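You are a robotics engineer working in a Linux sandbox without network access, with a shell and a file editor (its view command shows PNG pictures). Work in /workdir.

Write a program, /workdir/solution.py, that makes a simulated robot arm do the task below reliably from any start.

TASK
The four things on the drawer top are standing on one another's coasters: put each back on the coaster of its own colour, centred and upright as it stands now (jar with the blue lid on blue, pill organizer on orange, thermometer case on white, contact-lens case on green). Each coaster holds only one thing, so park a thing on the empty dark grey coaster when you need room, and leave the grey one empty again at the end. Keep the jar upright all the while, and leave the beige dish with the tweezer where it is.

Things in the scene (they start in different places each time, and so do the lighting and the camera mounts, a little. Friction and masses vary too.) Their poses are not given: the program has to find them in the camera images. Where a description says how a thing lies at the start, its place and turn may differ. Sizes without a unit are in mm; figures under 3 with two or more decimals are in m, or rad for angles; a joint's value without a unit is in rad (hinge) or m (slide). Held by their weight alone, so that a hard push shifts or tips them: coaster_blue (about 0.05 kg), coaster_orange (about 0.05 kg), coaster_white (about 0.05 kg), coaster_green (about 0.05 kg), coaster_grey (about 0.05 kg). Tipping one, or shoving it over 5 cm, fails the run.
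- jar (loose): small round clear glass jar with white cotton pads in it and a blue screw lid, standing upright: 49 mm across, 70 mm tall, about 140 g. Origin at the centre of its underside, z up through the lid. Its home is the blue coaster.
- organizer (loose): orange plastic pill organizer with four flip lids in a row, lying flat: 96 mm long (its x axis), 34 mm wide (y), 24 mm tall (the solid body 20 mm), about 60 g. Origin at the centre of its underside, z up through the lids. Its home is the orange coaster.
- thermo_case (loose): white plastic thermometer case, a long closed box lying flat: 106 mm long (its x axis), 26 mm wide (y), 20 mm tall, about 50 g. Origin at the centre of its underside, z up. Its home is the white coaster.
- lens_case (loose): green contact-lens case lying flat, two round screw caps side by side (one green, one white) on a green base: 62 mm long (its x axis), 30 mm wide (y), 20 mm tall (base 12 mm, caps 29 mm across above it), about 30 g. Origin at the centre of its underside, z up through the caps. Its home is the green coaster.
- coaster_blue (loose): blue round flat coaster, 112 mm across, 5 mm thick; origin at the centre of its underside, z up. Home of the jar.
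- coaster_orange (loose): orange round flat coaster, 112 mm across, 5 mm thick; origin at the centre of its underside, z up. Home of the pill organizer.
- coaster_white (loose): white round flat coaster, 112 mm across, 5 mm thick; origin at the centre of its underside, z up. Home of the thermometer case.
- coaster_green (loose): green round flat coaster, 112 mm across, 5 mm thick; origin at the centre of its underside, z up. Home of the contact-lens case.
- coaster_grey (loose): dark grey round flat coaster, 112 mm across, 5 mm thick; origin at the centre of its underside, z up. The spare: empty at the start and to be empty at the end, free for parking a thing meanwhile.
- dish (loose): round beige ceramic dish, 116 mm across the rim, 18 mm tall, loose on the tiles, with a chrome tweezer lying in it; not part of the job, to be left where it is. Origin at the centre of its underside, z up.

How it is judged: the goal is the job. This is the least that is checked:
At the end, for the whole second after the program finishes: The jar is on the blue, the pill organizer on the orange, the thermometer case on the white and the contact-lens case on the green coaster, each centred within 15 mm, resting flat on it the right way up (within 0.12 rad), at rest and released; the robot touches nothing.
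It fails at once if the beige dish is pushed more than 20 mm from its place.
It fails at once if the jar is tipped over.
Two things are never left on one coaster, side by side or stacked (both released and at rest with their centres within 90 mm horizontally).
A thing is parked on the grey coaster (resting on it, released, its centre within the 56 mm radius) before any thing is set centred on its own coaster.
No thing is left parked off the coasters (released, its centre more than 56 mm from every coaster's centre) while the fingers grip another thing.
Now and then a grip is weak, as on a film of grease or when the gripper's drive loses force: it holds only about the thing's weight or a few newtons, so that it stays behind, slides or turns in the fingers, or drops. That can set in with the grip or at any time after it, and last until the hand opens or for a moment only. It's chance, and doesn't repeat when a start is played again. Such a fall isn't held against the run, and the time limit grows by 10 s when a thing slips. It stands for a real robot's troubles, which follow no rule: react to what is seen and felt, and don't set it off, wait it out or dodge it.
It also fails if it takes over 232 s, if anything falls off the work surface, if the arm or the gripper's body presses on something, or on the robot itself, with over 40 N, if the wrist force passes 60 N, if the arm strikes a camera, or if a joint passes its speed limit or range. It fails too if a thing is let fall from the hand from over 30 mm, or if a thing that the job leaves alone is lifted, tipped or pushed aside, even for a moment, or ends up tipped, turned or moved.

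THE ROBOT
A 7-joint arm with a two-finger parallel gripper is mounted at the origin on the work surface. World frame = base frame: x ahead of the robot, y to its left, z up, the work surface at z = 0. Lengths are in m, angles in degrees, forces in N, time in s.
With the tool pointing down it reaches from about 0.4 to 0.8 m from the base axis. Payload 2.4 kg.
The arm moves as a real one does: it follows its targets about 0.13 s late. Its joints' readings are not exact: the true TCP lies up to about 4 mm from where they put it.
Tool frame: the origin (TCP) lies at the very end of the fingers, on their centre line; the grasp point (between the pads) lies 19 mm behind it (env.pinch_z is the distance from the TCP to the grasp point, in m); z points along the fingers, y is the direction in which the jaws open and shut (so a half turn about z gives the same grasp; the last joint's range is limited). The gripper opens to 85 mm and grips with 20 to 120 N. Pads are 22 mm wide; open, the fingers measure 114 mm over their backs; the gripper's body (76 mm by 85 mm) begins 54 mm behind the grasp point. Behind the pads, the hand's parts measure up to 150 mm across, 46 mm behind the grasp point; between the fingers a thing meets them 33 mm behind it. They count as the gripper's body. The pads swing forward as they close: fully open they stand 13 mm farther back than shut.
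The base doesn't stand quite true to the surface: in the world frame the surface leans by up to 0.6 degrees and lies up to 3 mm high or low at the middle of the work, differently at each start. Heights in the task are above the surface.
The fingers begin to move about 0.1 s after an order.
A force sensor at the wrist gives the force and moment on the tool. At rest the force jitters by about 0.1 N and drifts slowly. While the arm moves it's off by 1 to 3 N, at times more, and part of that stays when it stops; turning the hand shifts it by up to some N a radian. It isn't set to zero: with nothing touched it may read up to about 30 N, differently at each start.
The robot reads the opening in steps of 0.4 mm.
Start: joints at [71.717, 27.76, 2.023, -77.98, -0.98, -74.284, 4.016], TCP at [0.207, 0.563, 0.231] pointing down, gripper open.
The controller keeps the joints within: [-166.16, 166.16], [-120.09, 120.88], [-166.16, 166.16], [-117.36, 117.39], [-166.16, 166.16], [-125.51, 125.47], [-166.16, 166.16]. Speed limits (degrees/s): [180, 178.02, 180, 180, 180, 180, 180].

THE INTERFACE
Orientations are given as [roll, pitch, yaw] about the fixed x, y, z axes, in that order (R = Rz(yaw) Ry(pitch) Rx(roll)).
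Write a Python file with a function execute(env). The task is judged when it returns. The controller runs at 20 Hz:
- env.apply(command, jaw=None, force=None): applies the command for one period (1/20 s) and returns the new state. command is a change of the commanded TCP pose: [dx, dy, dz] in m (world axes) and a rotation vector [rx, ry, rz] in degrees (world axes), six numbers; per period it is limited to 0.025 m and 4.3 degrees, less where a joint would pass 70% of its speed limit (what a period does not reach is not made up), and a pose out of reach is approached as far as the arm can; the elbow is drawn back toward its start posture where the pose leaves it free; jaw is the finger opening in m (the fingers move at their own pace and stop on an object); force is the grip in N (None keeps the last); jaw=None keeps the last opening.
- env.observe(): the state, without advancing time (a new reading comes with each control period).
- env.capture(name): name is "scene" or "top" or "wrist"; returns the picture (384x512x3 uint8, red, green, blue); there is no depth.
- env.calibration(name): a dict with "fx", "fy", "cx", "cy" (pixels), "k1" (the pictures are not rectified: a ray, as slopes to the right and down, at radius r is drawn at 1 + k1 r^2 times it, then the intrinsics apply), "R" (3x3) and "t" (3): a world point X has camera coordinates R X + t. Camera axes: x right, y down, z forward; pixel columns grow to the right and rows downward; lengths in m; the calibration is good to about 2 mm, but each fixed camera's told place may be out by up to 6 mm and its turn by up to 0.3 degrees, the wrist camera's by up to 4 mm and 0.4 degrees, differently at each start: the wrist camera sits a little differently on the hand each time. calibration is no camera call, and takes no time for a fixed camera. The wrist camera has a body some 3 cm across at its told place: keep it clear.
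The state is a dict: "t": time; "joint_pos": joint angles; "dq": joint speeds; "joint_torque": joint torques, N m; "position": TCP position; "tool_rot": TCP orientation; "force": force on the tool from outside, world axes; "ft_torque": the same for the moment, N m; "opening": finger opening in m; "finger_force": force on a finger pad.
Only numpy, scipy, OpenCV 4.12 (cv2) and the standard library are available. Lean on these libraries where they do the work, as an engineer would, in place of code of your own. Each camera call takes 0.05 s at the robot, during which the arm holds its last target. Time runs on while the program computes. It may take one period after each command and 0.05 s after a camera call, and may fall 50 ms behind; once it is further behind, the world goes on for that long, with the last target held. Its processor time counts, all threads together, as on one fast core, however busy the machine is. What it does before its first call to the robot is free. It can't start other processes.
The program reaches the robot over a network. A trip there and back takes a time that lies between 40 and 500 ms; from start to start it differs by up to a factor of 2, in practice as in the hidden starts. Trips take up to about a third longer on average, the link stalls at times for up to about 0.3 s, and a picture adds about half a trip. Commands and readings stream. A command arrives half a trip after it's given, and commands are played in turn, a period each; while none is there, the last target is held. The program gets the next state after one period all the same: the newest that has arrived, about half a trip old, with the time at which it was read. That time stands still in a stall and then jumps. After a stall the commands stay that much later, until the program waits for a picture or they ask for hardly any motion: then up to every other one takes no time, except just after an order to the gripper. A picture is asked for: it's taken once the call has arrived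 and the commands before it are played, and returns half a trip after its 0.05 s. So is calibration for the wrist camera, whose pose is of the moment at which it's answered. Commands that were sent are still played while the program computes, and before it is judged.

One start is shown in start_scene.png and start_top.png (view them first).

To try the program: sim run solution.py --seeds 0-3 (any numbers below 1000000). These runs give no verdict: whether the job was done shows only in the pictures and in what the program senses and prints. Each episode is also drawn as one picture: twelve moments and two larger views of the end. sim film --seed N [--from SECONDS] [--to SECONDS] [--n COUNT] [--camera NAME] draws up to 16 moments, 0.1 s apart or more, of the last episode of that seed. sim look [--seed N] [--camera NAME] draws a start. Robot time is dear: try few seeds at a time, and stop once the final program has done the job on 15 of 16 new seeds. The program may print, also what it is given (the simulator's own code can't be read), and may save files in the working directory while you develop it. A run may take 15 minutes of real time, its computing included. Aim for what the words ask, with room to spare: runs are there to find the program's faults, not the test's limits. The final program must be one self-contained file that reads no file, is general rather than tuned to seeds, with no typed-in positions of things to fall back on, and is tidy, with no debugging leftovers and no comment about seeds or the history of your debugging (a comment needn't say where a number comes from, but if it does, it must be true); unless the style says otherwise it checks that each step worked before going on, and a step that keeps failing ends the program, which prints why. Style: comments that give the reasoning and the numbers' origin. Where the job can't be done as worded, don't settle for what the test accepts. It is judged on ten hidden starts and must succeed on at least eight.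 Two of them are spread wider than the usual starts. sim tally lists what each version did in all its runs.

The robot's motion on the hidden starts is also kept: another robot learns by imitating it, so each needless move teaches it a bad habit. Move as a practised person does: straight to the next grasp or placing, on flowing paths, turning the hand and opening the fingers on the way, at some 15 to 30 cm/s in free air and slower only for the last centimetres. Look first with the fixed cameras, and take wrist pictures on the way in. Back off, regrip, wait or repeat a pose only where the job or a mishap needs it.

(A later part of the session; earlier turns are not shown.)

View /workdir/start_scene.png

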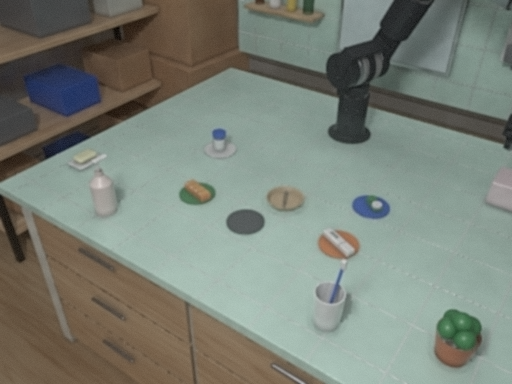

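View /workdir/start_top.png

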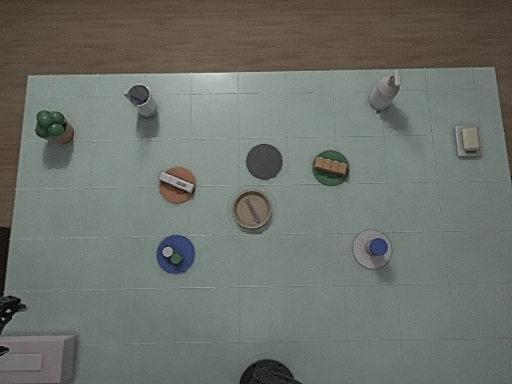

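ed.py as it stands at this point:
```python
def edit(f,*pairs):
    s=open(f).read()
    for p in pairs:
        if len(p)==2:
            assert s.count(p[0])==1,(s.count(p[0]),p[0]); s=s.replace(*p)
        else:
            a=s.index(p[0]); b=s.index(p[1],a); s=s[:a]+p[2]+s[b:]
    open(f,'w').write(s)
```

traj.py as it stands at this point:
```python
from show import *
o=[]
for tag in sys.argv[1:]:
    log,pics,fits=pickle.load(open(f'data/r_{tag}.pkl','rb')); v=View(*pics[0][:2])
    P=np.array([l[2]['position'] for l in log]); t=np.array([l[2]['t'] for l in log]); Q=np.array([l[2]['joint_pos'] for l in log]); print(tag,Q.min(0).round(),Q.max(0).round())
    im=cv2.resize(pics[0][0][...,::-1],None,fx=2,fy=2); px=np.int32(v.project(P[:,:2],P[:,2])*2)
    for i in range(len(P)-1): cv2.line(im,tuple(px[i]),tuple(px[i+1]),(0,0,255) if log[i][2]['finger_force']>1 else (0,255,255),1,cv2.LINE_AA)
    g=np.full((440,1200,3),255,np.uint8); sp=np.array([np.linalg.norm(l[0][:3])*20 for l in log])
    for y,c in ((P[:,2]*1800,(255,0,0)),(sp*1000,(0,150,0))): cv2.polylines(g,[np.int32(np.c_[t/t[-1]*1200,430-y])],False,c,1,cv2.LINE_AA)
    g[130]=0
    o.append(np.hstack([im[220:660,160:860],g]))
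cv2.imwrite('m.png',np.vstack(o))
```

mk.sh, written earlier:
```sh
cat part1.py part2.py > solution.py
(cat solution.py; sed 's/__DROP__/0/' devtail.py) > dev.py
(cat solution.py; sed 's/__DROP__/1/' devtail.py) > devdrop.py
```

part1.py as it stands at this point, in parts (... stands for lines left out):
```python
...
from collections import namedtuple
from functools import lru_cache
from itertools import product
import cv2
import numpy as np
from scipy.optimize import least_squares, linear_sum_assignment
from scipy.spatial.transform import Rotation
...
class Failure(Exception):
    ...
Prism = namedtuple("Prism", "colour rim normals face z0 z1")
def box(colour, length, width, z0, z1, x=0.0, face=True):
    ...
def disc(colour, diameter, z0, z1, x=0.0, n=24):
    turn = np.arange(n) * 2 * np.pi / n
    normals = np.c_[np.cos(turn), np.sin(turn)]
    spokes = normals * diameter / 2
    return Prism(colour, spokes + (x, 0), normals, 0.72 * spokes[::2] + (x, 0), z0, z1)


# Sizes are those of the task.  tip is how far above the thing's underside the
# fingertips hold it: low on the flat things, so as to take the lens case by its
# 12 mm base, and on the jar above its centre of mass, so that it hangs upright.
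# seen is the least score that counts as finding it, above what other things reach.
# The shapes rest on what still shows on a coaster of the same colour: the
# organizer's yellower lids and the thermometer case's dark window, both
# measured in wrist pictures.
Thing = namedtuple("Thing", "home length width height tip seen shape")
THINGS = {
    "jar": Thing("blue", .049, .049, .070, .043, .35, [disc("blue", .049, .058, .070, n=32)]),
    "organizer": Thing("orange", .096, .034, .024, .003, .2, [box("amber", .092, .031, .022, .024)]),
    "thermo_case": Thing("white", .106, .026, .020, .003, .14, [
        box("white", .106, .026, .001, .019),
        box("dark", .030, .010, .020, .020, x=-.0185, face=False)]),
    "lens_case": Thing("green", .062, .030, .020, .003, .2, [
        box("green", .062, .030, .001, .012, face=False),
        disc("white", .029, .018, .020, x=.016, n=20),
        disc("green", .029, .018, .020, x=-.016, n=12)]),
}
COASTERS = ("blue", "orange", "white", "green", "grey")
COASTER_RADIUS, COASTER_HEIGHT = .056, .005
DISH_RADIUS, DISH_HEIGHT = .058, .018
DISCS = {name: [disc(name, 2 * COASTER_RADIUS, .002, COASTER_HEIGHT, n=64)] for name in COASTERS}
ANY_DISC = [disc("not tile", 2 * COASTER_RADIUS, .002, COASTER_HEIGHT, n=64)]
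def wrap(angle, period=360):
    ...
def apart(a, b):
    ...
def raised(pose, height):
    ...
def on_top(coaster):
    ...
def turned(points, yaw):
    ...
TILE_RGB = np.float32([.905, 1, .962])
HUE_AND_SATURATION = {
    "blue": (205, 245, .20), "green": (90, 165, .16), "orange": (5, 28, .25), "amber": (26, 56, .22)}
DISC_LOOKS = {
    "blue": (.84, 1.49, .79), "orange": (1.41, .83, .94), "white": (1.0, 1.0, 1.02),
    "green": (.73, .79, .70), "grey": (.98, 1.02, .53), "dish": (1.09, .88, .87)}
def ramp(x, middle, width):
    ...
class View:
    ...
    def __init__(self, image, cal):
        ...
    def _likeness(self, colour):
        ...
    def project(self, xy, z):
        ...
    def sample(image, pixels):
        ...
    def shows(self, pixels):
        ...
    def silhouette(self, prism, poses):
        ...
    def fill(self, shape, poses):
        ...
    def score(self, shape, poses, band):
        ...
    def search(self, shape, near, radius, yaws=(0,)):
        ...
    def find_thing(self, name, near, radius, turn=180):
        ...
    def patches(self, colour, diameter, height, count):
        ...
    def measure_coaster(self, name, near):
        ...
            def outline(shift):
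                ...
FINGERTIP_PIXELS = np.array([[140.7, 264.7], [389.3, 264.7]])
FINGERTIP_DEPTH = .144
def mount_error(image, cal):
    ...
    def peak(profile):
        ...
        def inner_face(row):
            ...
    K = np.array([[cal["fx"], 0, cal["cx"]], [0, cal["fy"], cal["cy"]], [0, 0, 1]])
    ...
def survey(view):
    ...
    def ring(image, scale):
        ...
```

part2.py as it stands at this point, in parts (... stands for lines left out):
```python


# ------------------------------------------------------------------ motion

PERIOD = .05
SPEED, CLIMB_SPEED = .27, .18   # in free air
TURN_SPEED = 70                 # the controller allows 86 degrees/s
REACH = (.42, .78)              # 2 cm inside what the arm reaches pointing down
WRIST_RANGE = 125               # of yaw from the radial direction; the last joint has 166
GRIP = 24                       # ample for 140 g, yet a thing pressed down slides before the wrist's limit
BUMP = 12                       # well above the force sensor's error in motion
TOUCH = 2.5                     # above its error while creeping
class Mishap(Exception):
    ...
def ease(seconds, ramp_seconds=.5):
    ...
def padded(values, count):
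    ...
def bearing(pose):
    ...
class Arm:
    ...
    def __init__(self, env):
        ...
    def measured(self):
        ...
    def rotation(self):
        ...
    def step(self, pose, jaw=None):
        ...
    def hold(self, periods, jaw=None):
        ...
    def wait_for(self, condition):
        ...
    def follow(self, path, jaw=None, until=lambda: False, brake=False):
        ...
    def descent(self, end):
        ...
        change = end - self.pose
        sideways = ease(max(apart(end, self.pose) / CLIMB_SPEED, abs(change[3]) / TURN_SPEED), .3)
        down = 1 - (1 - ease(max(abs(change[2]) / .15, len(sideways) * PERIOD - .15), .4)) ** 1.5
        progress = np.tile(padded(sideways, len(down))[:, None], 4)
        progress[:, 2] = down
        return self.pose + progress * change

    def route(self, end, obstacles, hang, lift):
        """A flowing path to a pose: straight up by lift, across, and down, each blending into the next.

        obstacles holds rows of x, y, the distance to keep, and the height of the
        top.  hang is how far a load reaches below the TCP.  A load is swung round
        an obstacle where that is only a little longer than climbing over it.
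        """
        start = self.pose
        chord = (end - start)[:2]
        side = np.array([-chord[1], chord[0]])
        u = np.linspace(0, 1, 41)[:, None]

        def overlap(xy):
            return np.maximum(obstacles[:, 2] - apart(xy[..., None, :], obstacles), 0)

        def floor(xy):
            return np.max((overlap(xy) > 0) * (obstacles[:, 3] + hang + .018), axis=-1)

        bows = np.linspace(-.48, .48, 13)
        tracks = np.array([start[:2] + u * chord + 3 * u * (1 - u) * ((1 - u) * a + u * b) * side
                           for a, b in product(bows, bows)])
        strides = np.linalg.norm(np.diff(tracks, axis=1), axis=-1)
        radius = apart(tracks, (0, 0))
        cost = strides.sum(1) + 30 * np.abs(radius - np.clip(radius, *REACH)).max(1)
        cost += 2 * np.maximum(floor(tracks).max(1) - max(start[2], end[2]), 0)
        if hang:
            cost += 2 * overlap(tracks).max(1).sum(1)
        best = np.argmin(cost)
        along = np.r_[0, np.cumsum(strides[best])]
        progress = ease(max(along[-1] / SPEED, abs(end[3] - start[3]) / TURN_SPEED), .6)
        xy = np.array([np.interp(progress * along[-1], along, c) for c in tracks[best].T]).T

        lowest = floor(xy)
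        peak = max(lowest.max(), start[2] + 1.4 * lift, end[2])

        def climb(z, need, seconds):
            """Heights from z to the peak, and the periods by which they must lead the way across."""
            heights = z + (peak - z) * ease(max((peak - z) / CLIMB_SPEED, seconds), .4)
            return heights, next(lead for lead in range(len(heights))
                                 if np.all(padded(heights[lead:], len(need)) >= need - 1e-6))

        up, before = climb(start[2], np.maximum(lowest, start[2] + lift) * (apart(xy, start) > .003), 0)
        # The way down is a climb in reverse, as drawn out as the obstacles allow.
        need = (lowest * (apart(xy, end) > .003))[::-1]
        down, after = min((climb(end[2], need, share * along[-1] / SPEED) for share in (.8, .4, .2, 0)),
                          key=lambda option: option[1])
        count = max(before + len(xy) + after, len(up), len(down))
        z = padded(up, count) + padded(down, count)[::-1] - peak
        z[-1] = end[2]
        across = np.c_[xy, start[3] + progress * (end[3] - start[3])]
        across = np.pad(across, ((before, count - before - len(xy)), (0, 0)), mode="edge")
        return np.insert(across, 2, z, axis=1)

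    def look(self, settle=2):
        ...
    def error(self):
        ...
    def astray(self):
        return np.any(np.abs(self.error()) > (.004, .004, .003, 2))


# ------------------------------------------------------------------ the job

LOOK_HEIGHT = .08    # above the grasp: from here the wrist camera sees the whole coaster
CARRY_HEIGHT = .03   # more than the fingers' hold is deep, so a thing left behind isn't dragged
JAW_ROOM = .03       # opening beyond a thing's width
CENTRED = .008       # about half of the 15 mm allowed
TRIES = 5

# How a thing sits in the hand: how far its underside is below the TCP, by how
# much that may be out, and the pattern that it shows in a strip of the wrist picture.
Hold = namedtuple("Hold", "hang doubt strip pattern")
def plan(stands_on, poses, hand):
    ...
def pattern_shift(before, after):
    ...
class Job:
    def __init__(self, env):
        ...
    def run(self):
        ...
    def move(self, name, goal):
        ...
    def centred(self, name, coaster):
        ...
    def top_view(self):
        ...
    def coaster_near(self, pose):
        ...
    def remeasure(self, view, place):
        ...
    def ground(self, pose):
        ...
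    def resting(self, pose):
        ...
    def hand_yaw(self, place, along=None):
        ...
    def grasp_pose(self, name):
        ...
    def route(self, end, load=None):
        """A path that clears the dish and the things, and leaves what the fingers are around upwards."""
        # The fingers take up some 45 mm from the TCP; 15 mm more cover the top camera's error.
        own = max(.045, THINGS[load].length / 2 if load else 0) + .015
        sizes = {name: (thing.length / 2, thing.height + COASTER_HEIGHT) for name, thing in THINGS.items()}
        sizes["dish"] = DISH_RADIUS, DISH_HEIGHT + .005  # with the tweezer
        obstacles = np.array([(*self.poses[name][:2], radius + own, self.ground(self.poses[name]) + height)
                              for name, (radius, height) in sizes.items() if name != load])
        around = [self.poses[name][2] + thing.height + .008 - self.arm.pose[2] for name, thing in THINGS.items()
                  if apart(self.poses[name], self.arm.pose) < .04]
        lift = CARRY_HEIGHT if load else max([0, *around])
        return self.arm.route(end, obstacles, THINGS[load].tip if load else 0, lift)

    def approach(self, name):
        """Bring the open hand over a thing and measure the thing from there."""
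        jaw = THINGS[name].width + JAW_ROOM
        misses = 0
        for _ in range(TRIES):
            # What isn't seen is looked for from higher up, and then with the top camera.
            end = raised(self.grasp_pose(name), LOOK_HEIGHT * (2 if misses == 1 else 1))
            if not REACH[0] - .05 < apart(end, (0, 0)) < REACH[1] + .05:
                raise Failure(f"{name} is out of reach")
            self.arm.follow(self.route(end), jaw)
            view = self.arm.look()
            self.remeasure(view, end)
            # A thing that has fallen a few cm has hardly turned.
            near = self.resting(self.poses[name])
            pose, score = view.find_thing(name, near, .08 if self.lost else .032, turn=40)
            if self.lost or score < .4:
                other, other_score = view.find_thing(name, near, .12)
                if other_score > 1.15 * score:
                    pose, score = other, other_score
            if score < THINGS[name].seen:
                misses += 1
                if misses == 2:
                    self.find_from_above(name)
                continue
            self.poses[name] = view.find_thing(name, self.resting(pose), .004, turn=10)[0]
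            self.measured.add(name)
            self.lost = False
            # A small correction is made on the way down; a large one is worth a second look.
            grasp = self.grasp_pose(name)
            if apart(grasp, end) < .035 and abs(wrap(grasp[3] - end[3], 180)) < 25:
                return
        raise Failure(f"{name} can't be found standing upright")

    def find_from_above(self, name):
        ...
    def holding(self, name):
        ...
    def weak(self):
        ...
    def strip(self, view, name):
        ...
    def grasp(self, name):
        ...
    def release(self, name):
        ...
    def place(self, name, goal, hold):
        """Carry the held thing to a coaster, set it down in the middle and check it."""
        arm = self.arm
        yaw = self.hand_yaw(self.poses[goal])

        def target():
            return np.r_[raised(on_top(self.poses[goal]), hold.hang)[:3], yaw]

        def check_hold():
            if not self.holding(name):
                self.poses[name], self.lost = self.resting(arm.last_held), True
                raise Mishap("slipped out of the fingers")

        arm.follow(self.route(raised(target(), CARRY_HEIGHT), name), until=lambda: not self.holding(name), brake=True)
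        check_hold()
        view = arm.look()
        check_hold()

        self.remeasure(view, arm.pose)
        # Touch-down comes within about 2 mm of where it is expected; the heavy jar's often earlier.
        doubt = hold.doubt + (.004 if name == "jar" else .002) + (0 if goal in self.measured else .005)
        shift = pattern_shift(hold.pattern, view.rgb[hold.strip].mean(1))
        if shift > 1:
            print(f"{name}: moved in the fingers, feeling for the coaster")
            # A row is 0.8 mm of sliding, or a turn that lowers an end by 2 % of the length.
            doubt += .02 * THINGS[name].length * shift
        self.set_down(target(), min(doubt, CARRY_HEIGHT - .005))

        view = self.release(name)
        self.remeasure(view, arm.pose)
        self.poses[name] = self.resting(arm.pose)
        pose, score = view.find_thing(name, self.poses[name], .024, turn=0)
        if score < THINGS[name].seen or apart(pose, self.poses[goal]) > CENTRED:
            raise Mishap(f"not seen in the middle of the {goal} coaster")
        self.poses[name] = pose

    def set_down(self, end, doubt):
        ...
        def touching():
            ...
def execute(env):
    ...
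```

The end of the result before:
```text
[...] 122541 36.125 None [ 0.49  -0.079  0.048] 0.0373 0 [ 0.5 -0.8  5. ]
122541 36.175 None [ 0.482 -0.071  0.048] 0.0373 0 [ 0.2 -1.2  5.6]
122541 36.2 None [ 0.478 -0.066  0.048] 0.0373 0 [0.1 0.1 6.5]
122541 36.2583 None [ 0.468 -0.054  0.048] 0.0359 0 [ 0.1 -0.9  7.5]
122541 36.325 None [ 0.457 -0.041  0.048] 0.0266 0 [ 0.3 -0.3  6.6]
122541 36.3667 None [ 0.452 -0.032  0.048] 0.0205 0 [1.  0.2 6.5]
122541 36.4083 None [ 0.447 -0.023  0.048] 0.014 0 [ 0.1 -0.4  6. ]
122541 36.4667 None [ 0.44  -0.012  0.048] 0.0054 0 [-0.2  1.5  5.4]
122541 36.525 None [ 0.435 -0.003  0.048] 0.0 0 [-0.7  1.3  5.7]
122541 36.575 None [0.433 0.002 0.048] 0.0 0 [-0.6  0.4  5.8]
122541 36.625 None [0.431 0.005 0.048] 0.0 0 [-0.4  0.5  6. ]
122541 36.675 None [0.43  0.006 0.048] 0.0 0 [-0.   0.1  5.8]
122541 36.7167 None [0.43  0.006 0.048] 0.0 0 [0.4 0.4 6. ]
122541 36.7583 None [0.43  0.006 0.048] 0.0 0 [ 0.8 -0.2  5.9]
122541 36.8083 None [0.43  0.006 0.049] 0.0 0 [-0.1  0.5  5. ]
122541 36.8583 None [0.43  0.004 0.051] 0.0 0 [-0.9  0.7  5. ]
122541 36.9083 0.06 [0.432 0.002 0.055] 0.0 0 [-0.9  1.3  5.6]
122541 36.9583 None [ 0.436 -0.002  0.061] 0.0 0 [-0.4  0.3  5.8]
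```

```bash
cd /workdir; python3 - <<'E'
from ed import edit
edit('part1.py',
('.070, .043, .35,','.070, .049, .45,'),('.024, .003, .2,','.024, .003, .3,'),('.020, .003, .14,','.020, .003, .22,'),('.020, .003, .2,','.020, .003, .35,'),
('and on the jar above its centre of mass, so that it hangs upright','and on the jar by its lid, so that it hangs upright'))
edit('part2.py',
('SPEED, CLIMB_SPEED = .27, .18   # in free air','SPEED, CLIMB_SPEED = .27, .16   # of the empty hand in free air'),
('obstacles, hang, lift):','obstacles, hang, lift, speed):'),
('along[-1] / SPEED, abs','along[-1] / speed, abs'),('share * along[-1] / SPEED) for share in (.8, .4, .2, 0)','share * along[-1] / speed) for share in (.9, .6, .4, .2, 0)'),
('start[2] + 1.4 * lift','start[2] + 1.3 * lift'),
('        def overlap(xy):','        bows =','''        def overlap(xy):
            gap = np.hypot(xy[..., :1] - obstacles[:, 0], xy[..., 1:] - obstacles[:, 1])
            return np.maximum(obstacles[:, 2] - gap, 0)

        def floor(overlaps):
            return np.max((overlaps > 0) * (obstacles[:, 3] + hang + .018), axis=-1)

'''),
('        cost += 2 * np.maximum(floor','        best =','''        deepest = overlap(tracks).max(1)
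        cost += 2 * np.maximum(floor(deepest) - max(start[2] + lift, end[2]), 0)
        if hang:
            cost += 2 * deepest.max(1)
'''),
('lowest = floor(xy)','lowest = floor(overlap(xy))'),
('CARRY_HEIGHT = .03   # more than the fingers\' hold is deep, so a thing left behind isn\'t dragged\n',
'''# The fingers reach 16 mm down a thing.  Lifted by more than that, they don't drag
# a thing that stays behind.  Arriving with less than that to go, they can't
# lose it and then come down on top of it.
LIFT, ARRIVAL = .019, .010
CARRY_SPEED, JAR_SPEED = .22, .18
'''),
('        # The fingers take up some 45','    def approach','''        def circles(name, pose):
            """Centres and radius of up to three circles that cover a thing."""
            thing = THINGS[name]
            spine = np.outer(np.unique(np.array([-.5, 0, .5]) * (thing.length - thing.width)), (1, 0))
            return pose[:2] + turned(spine, pose[3:])[0], max(.7 * thing.width, .024)

        # The fingers take up some 45 mm from the TCP, their knuckles 65 mm at the height of the jar's lid.
        parts = [(np.zeros(2), .045)]
        if load:
            for yaw in {self.arm.pose[3], end[3]}:
                centres, radius = circles(load, np.r_[0, 0, 0, yaw])
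                parts += [(centre, radius) for centre in centres]
        solids = [(self.poses["dish"][:2], DISH_RADIUS, DISH_HEIGHT + .005)]  # with the tweezer
        for name in THINGS.keys() - {load}:
            centres, radius = circles(name, self.poses[name])
            solids += [(centre, radius + .02 * (name == "jar"), THINGS[name].height + COASTER_HEIGHT)
                       for centre in centres]
        obstacles = np.array([(*(centre - offset), radius + own + .012, self.ground(centre) + height)
                              for centre, radius, height in solids for offset, own in parts])
        if load:
            return self.arm.route(end, obstacles, THINGS[load].tip, LIFT, JAR_SPEED if load == "jar" else CARRY_SPEED)
        around = [self.poses[name][2] + thing.height + .008 - self.arm.pose[2] for name, thing in THINGS.items()
                  if apart(self.poses[name], self.arm.pose) < .04]
        return self.arm.route(end, obstacles, 0, max([0, *around]), SPEED)

'''),
('raised(target(), CARRY_HEIGHT), name), until=lambda: not self.holding(name), brake=True)','raised(target(), ARRIVAL + hold.doubt), name),\n                   until=lambda: not self.holding(name), brake=True)'),
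('min(doubt, CARRY_HEIGHT - .005)','min(doubt, ARRIVAL + hold.doubt)'),
('if score < THINGS[name].seen or apart','# From so near the picture holds only part of a thing, so it scores lower.\n        if score < THINGS[name].seen / 2 or apart'),
)
# the thing the fingers are around is an obstacle already, so the empty hand needs no extra lift
edit('part2.py',('        around = [self','    def approach','        return self.arm.route(end, obstacles, 0, 0, SPEED)\n\n'),
('"""A path that clears the dish and the things, and leaves what the fingers are around upwards."""','"""A path on which the fingers and their load clear the dish and the things."""'))
E
sh mk.sh; python3 -c "
import cv2;im=cv2.imread('v_125673.png');cv2.imwrite('m2.png',im[307*4:307*7])"; sim run devdrop.py --seeds 9-11 | tee out.txt;  python3 show.py $(awk '/tag/{print $2}' out.txt) | grep -v "ff=2. | [a-z]* d=[^|]*$"; python3 traj.py $(awk '/tag/{print $2}' out.txt)
```

View /workdir/m2.png

View /workdir/m.png

```text
seed 9: ran (78.01 s, 0.99 s of it while the program computed)
  peaks (forces smoothed over 0.04 s; joint_speed as a share of its limit): {'wrist_N': 27.6, 'joint_speed': 0.25}
  printed:
    tag 713472
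    lens_case: slipped out of the fingers
    lens_case is on grey, 1.5 mm from its centre
    organizer: slipped out of the fingers
    organizer is on orange, 5.6 mm from its centre
    lens_case: slipped out of the fingers
    lens_case is on green, 0.4 mm from its centre
    thermo_case: slipped out of the fingers
    thermo_case is on grey, 0.7 mm from its centre
    jar: slipped out of the fingers
    jar is on blue, 0.6 mm from its centre
    thermo_case: moved in the fingers, feeling for the coaster
    thermo_case is on white, 7.5 mm from its centre
seed 10: ran (67.53 s, 0.84 s of it while the program computed)
  peaks (forces smoothed over 0.04 s; joint_speed as a share of its limit): {'wrist_N': 30.75, 'joint_speed': 0.39}
  printed:
    tag 718578
    thermo_case: slipped out of the fingers
    thermo_case is on grey, 2.1 mm from its centre
    jar: moved in the fingers, feeling for the coaster
    jar is on blue, 5.1 mm from its centre
    lens_case is on green, 1.5 mm from its centre
    organizer: slipped out of the fingers
    organizer is on orange, 5.4 mm from its centre
    thermo_case: slipped out of the fingers
    thermo_case is on white, 1.9 mm from its centre
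seed 11: ran (92.27 s, 0.99 s of it while the program computed)
  peaks (forces smoothed over 0.04 s; joint_speed as a share of its limit): {'wrist_N': 24.5, 'joint_speed': 0.47}
  printed:
    tag 714829
    thermo_case: slipped out of the fingers
    thermo_case is on grey, 7.1 mm from its centre
    organizer: moved in the fingers, feeling for the coaster
    organizer: not seen in the middle of the orange coaster
    organizer is on orange, 1.3 mm from its centre
    thermo_case: slipped out of the fingers
    thermo_case is on white, 0.2 mm from its centre
    lens_case: slipped out of the fingers
    lens_case is on grey, 2.7 mm from its centre
    jar: slipped out of the fingers
    jar is on blue, 1.8 mm from its centre
    lens_case: slipped out of the fingers
    lens_case is on green, 0.9 mm from its centre
seed 9 drawn, picture: /workdir/pics/film_17_9.png
seed 10 drawn, picture: /workdir/pics/film_17_10.png
seed 11 drawn, picture: /workdir/pics/film_17_11.png
3 run
== 713472
1 t=3.1 op=0.0600 ff=0 | orange d=[-2.  -4.5 -4.5] | lens_case d=[-2.5  1.   0.   2.2] sc=0.63 
3 t=9.0 op=0.0600 ff=0 | lens_case d=[  7.  -19.5   0.  175.2] sc=0.65 | lens_case d=[  7.  -19.5   0.  175.2] sc=0.65 
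4 t=10.8 op=0.0291 ff=25 
5 t=12.5 op=0.0291 ff=24 | grey d=[-5.7  0.6 -0.1] | shift 0 | set n=40 dz=2.1 fmax=9.8
6 t=15.1 op=0.0600 ff=0 | grey d=[-0.  -0.1  0.4] | lens_case d=[ -1.5  -0.5   0.  178.5] sc=0.65 
7 t=17.0 op=0.0639 ff=0 | green d=[-0.4 -1.1  3.5] | organizer d=[ 3.   1.   0.  -0.8] sc=0.68 
8 t=18.6 op=0.0334 ff=26 | green NONE
9 t=21.5 op=0.0639 ff=0 | organizer d=[-31.5  25.5   0.  -12.2] sc=0.49 | organizer d=[-31.5  25.5   0.  -12.2] sc=0.49 
10 t=22.7 op=0.0639 ff=0 | organizer d=[-2.   0.5  0.  -0.8] sc=0.51 
11 t=24.4 op=0.0334 ff=25 
12 t=26.8 op=0.0334 ff=24 | orange d=[0.4 0.1 0.6] | shift 0 | set n=43 dz=1.3 fmax=25.5
13 t=29.5 op=0.0639 ff=0 | orange d=[-0.   0.5  0.8] | organizer d=[ 5.5 -0.5  0.   0. ] sc=0.42 
14 t=32.4 op=0.0600 ff=0 | grey d=[ 0.9  0.3 -0.6] | lens_case d=[1.  1.  0.  2.2] sc=0.67 
16 t=36.3 op=0.0600 ff=0 | grey d=[ 0.5 -0.9 -0.3] | lens_case d=[ -0.5  -0.5   0.  180. ] sc=0.67 | lens_case d=[ -0.5  -0.5   0.  180. ] sc=0.67 
18 t=40.2 op=0.0294 ff=21 | green d=[ 0.4  0.2 -0.6] | shift 0 | set n=21 dz=0.7 fmax=0.7
19 t=41.9 op=0.0600 ff=0 | green d=[ 0.4 -0.2 -0.1] | lens_case d=[  0.   0.   0. 177.] sc=0.52 
20 t=44.0 op=0.0560 ff=0 | blue d=[-2.5 -2.2 -3. ] | thermo_case d=[3.5 3.  0.  0. ] sc=0.92 
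22 t=47.5 op=0.0560 ff=0 | blue d=[-0.1  0.  -0. ] | thermo_case d=[-1.   1.   0.  -0.8] sc=0.91 | thermo_case d=[-1.   1.   0.  -0.8] sc=0.91 
24 t=51.5 op=0.0255 ff=24 | grey d=[ 0.3 -0.1 -0.3] | shift 0 | set n=21 dz=0.9 fmax=3.2
25 t=53.1 op=0.0560 ff=0 | grey d=[-0.3  0.2 -0.1] | thermo_case d=[-1.   0.5  0.   0. ] sc=0.62 
26 t=55.2 op=0.0790 ff=0 | white d=[ 1.6  1.5 -1.6] | jar d=[1.  0.5 0.  0. ] sc=0.90 
28 t=60.2 op=0.0790 ff=0 | jar d=[  9.5 -22.    0.    0. ] sc=0.79 | jar d=[  9.5 -22.    0.    0. ] sc=0.79 
29 t=61.9 op=0.0477 ff=23 
30 t=64.8 op=0.0477 ff=25 | blue d=[ 0.5 -0.2 -0.2] | shift 0 | set n=53 dz=1.3 fmax=11.0
31 t=68.1 op=0.0790 ff=0 | blue d=[-0.8  0.   0.2] | jar d=[-0.5  0.5  0.   0. ] sc=0.76 
32 t=70.2 op=0.0560 ff=0 | grey d=[ 0.8 -0.5 -0.4] | thermo_case d=[2. 0. 0. 0.] sc=0.88 
34 t=74.4 op=0.0255 ff=23 | white d=[-1.5  2.3  0.8] | shift inf | set n=12 dz=12.0 fmax=12.7
35 t=75.6 op=0.0560 ff=0 | white d=[-1.4  2.   0.3] | thermo_case d=[ 5.5 -1.   0.  -5.2] sc=0.74 
== 718578
1 t=4.5 op=0.0560 ff=0 | blue d=[ 2.6 -0.6 -1.6] | thermo_case d=[-2.5 -2.5  0.   0.8] sc=0.87 
3 t=9.6 op=0.0560 ff=0 | grey NONE| thermo_case d=[ -6.  -11.    0.  175.5] sc=0.89 | thermo_case d=[ -6.  -11.    0.  175.5] sc=0.89 
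4 t=11.8 op=0.0255 ff=27 | grey NONE
5 t=13.4 op=0.0255 ff=26 | grey NONE| shift 0 | set n=52 dz=1.9 fmax=9.0
6 t=16.6 op=0.0560 ff=0 | grey NONE| thermo_case d=[  0.5  -2.    0.  181.5] sc=0.49 
7 t=19.3 op=0.0790 ff=0 | green d=[-2.7 -4.4  2.1] | jar d=[0. 0. 0. 0.] sc=0.85 
9 t=23.2 op=0.0470 ff=24 | blue d=[ 1.  -0.4  0.5] | shift inf | set n=8 dz=11.2 fmax=7.5
10 t=24.3 op=0.0790 ff=0 | blue d=[ 1.7  0.1 -0.1] | jar d=[-2.5  3.   0.   0. ] sc=0.78 
11 t=27.5 op=0.0600 ff=0 | orange d=[ 4.1  2.3 -4.4] | lens_case d=[-2.5  0.   0.  -1.5] sc=0.68 
13 t=33.1 op=0.0294 ff=25 | green d=[0.  0.9 0.3] | shift 1 | set n=27 dz=1.0 fmax=0.7
14 t=35.2 op=0.0600 ff=0 | green d=[-0.3 -0.4  0.4] | lens_case d=[  0.    1.    0.  177.8] sc=0.35 
15 t=38.2 op=0.0639 ff=0 | white d=[-4.6  1.6  2.3] | organizer d=[-0.5 -1.   0.   0.8] sc=0.58 
17 t=43.3 op=0.0639 ff=0 | organizer d=[ 65.5 -29.    0.   -2.2] sc=0.52 | organizer d=[ 65.5 -29.    0.   -2.2] sc=0.52 
18 t=44.9 op=0.0639 ff=0 | orange NONE| organizer d=[0. 1. 0. 0.] sc=0.50 
19 t=46.7 op=0.0334 ff=26 | orange NONE
20 t=48.3 op=0.0334 ff=26 | orange NONE| shift 0 | set n=55 dz=2.1 fmax=6.9
21 t=51.9 op=0.0639 ff=0 | orange NONE| organizer d=[5. 2. 0. 0.] sc=0.48 
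22 t=54.4 op=0.0560 ff=0 | grey NONE| thermo_case d=[-0.5  3.5  0.  -1.5] sc=0.86 
23 t=56.1 op=0.0255 ff=26 | grey NONE
24 t=58.6 op=0.0560 ff=0 | grey NONE| thermo_case d=[-1.  0.  0. -3.] sc=0.87 | thermo_case d=[-1.  0.  0. -3.] sc=0.87 
25 t=60.6 op=0.0255 ff=25 | grey NONE
26 t=62.9 op=0.0255 ff=25 | white d=[0.7 1.3 0. ] | shift 0 | set n=27 dz=1.1 fmax=6.8
27 t=65.0 op=0.0560 ff=0 | white d=[0.3 0.2 0.3] | thermo_case d=[ 1.   2.   0.  -0.8] sc=0.39 
== 714829
1 t=3.6 op=0.0560 ff=0 | orange d=[ 6.6 -5.5 -7.2] | thermo_case d=[ 1.   4.   0.  -0.8] sc=0.90 
3 t=8.9 op=0.0183 ff=22 
4 t=11.0 op=0.0560 ff=0 | grey NONE| thermo_case d=[  4.5 -20.5   0.   10.8] sc=0.79 | thermo_case d=[  4.5 -20.5   0.   10.8] sc=0.79 
5 t=12.8 op=0.0276 ff=23 | grey NONE
6 t=14.0 op=0.0276 ff=22 | grey NONE| shift 0 | set n=35 dz=2.4 fmax=10.0
7 t=16.4 op=0.0560 ff=0 | grey NONE| thermo_case d=[-1.   7.   0.  -0.8] sc=0.45 
8 t=18.8 op=0.0639 ff=0 | white d=[-5.6  1.8 -0.5] | organizer d=[ 0.5  0.5  0.  -0.8] sc=0.65 
9 t=20.3 op=0.0334 ff=29 | white NONE
10 t=25.1 op=0.0355 ff=22 | orange d=[31.4 38.1 -0.6] | shift inf | set n=9 dz=12.3 fmax=12.2
11 t=26.1 op=0.0639 ff=0 | orange d=[14.7 21.  -0.5] | organizer d=[-22.5  -9.5   0.    0. ] sc=0.33 
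12 t=28.1 op=0.0639 ff=0 | orange d=[-0.2 -1.6 -0.3] | organizer d=[-22.  -10.5   0.    0. ] sc=0.64 
14 t=31.1 op=0.0334 ff=25 | orange d=[-0.1  0.4  0.4] | shift 0 | set n=47 dz=-0.2 fmax=9.5
15 t=34.0 op=0.0639 ff=0 | orange d=[-0.2 -0.3  0.4] | organizer d=[-0.5  1.   0.   0. ] sc=0.45 
16 t=36.9 op=0.0560 ff=0 | grey NONE| thermo_case d=[ 1.5  0.   0.  -0.8] sc=0.74 
17 t=38.5 op=0.0284 ff=24 | grey NONE
18 t=40.0 op=0.0000 ff=0 
19 t=41.3 op=0.0560 ff=0 | grey NONE| thermo_case d=[-7.5 -9.   0.   3.8] sc=0.89 | thermo_case d=[-7.5 -9.   0.   3.8] sc=0.89 
20 t=43.1 op=0.0255 ff=30 | grey NONE
21 t=45.7 op=0.0255 ff=27 | white d=[0.1 1.6 1.6] | shift 0 | set n=20 dz=0.5 fmax=4.8
22 t=47.3 op=0.0560 ff=0 | white d=[ 0.3 -1.1  1.1] | thermo_case d=[ 0.5 -1.   0.  -3. ] sc=0.23 
23 t=49.8 op=0.0600 ff=0 | blue d=[9.6 3.3 1.1] | lens_case d=[-4.5  1.   0.   1.5] sc=0.72 
25 t=54.4 op=0.0000 ff=10 
26 t=56.5 op=0.0600 ff=0 | grey NONE| lens_case d=[10.  12.   0.  22.2] sc=0.66 | lens_case d=[10.  12.   0.  22.2] sc=0.66 
27 t=58.2 op=0.0291 ff=24 | grey NONE
28 t=59.4 op=0.0291 ff=24 | grey NONE| shift 0 | set n=19 dz=5.2 fmax=7.4
29 t=60.9 op=0.0600 ff=0 | grey NONE| lens_case d=[-1.   2.5  0.   1.5] sc=0.66 
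30 t=63.6 op=0.0790 ff=0 | green d=[-7.9 -2.7  2.9] | jar d=[1.  1.5 0.  0. ] sc=0.90 
32 t=68.6 op=0.0790 ff=0 | jar d=[ 7.5 22.   0.   0. ] sc=0.89 | jar d=[ 7.5 22.   0.   0. ] sc=0.89 
33 t=70.2 op=0.0477 ff=23 
34 t=72.7 op=0.0477 ff=25 | blue d=[-0.3 -0.   0.4] | shift 0 | set n=47 dz=1.6 fmax=13.2
35 t=75.7 op=0.0790 ff=0 | blue d=[-0.6 -0.3  0.5] | jar d=[-0.5  1.5  0.   0. ] sc=0.84 
36 t=77.8 op=0.0600 ff=0 | grey NONE| lens_case d=[ 0.5 -0.5  0.  -0.8] sc=0.68 
37 t=79.4 op=0.0291 ff=26 | grey NONE
38 t=83.6 op=0.0600 ff=0 | lens_case d=[-20.  -17.5   0.    5.5] sc=0.71 | lens_case d=[-20.  -17.5   0.    5.5] sc=0.71 
39 t=85.3 op=0.0291 ff=24 
40 t=87.0 op=0.0291 ff=24 | green d=[ 0.2 -0.2 -0. ] | shift 0 | set n=46 dz=0.1 fmax=18.3
41 t=89.8 op=0.0592 ff=0 | green d=[ 0.2  0.5 -0.5] | lens_case d=[-0.5  1.   0.   1.5] sc=0.55 
713472 [ -17.   18.  -16. -117.   -4.  -74.  -14.] [ 72.  51.   5. -69.  13. -34.  50.]
718578 [ -17.   24.  -16. -110.   -3.  -74. -121.] [ 72.  50.   4. -71.  11. -38.  64.]
714829 [ -34.   20.  -16. -116.   -8.  -74.  -50.] [ 72.  55.   8. -63.  11. -37.  84.]
```

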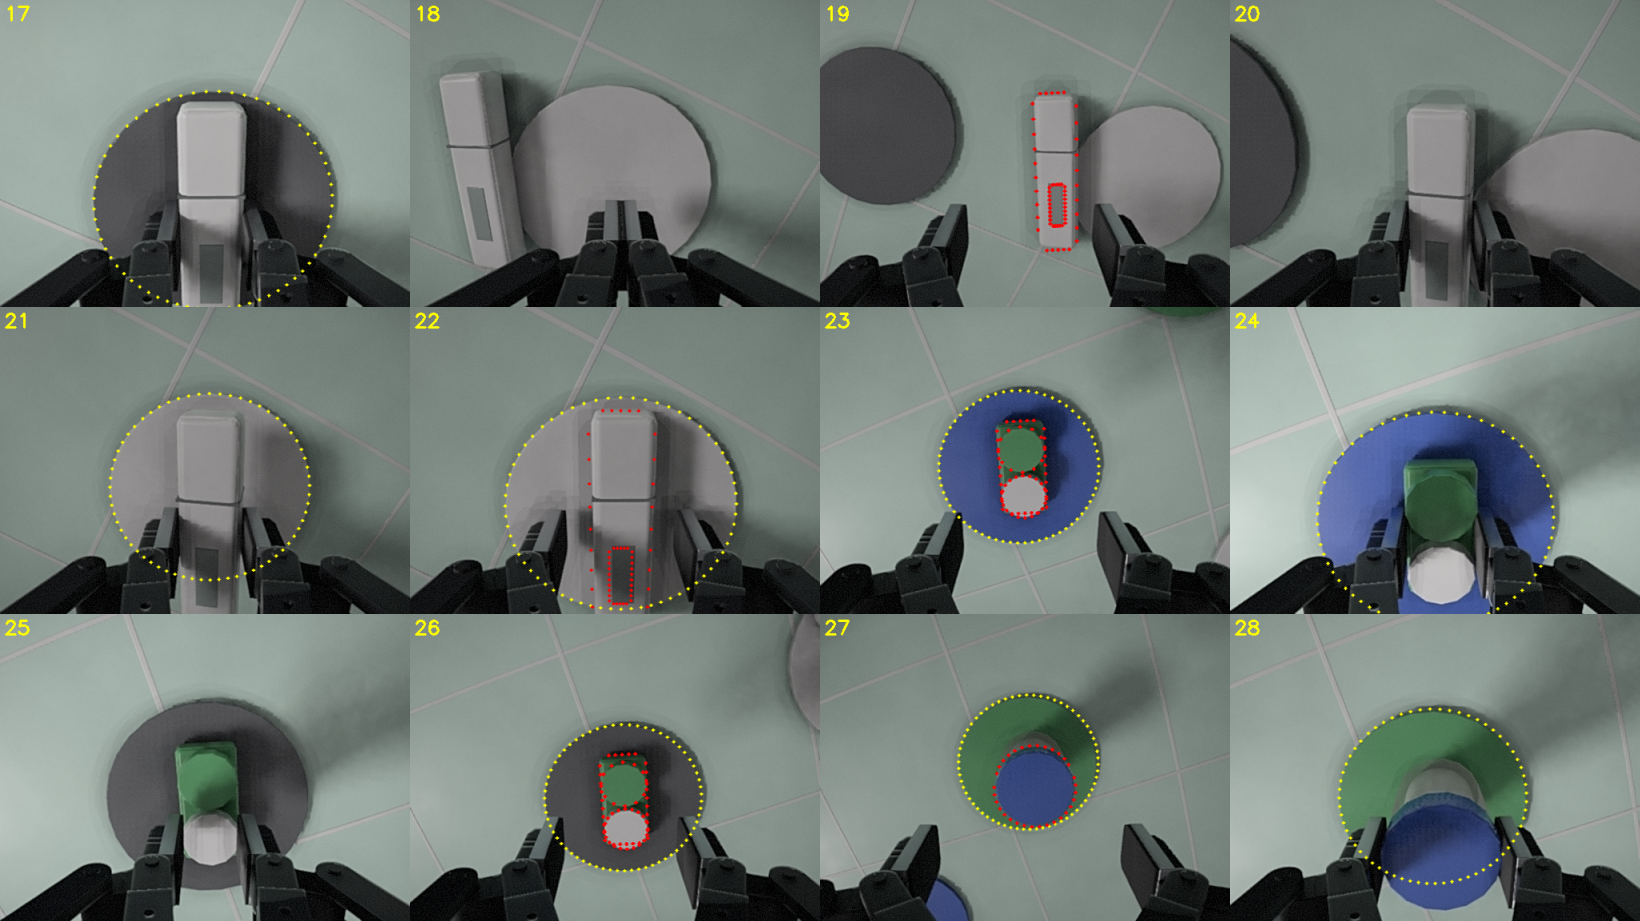

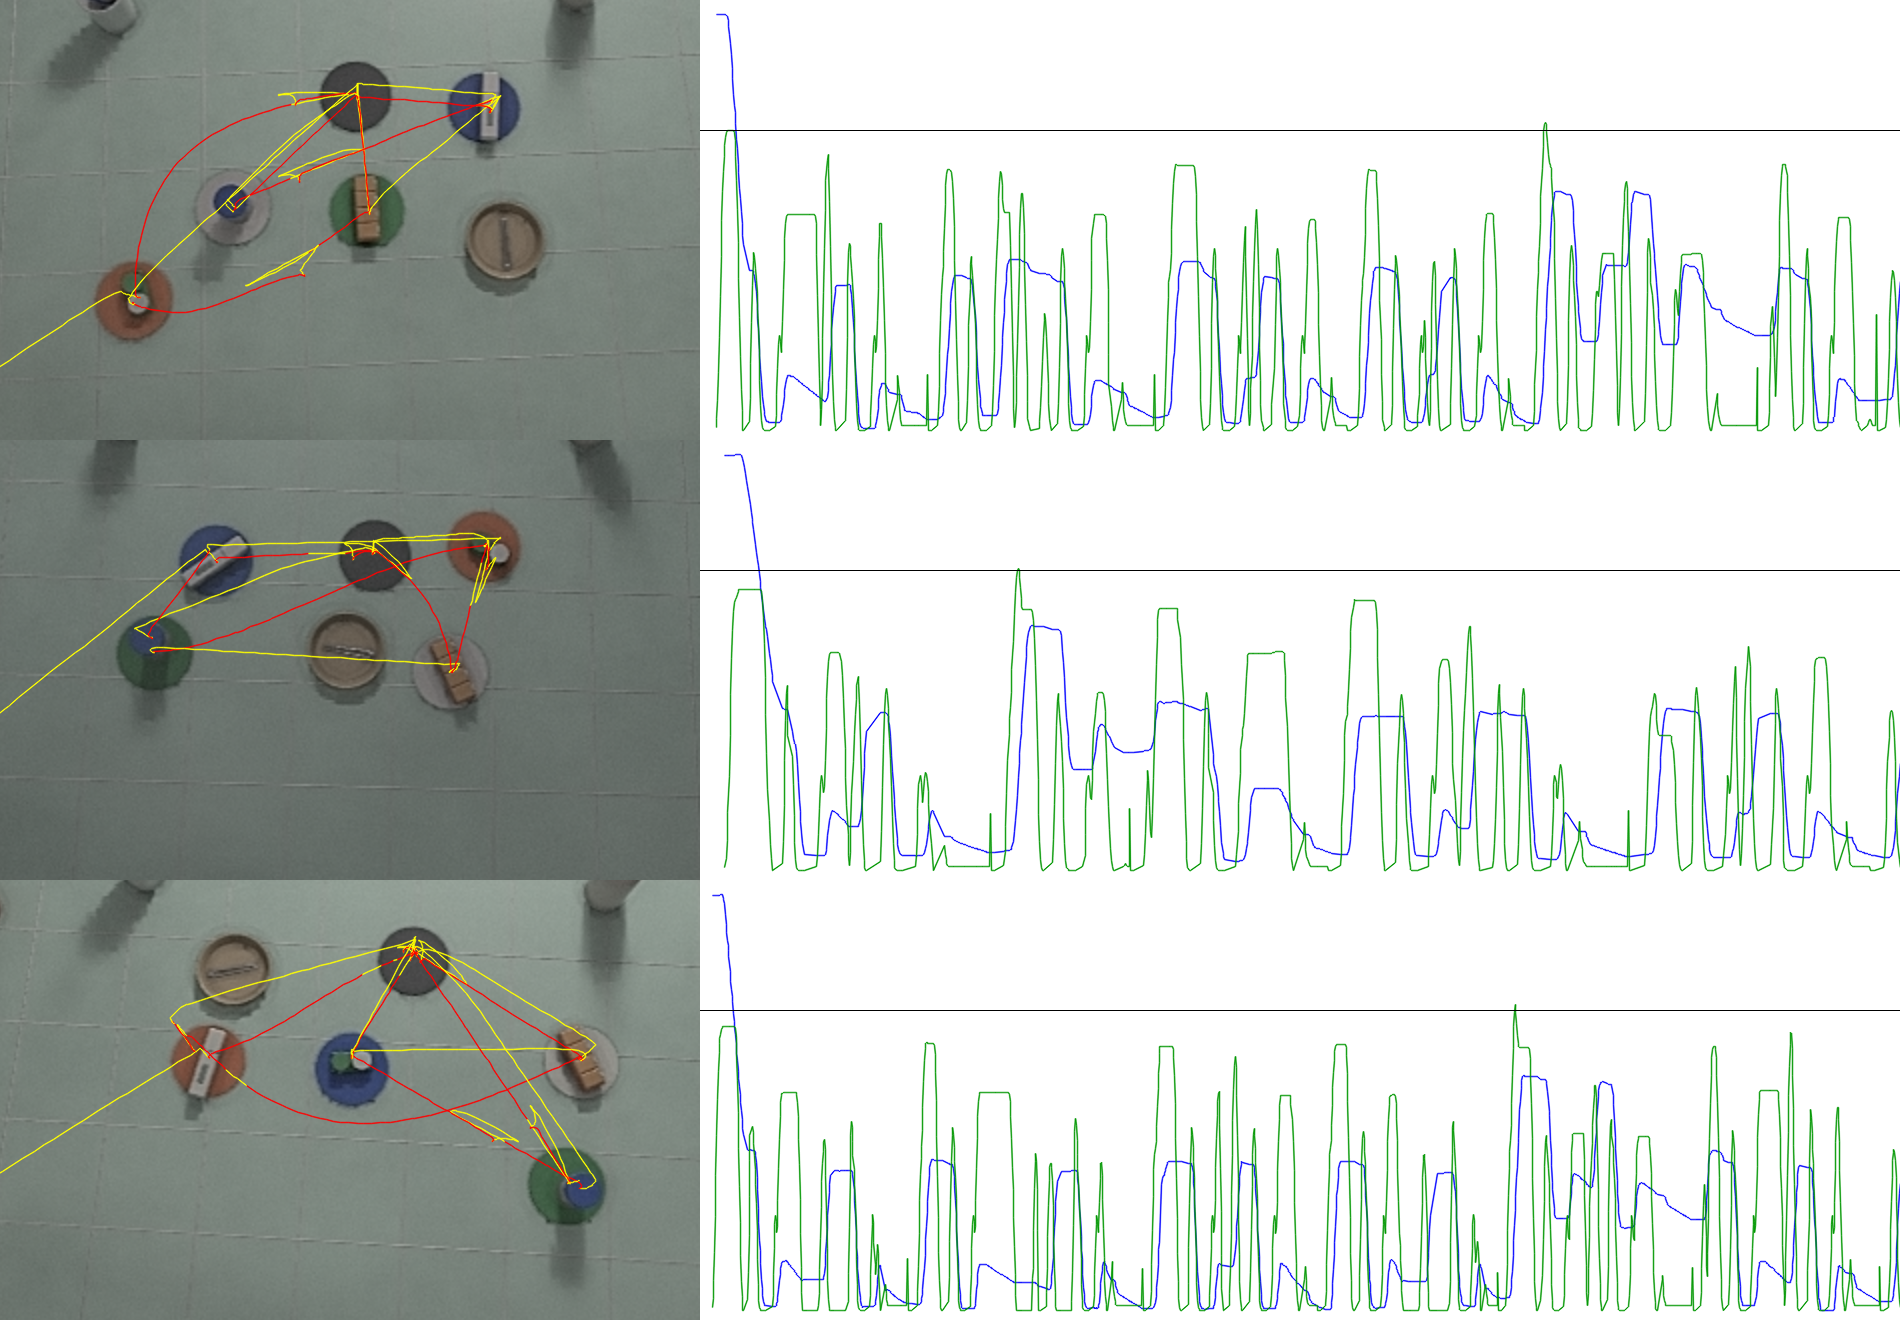

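```bash
cd /workdir; python3 -c "
import cv2,numpy as np;a=cv2.imread('v_714829.png');b=cv2.imread('v_718578.png');cv2.imwrite('m2.png',np.vstack([a[:307*3],b[:307*2],b[307*4:307*6]]))"
```

View /workdir/m2.png

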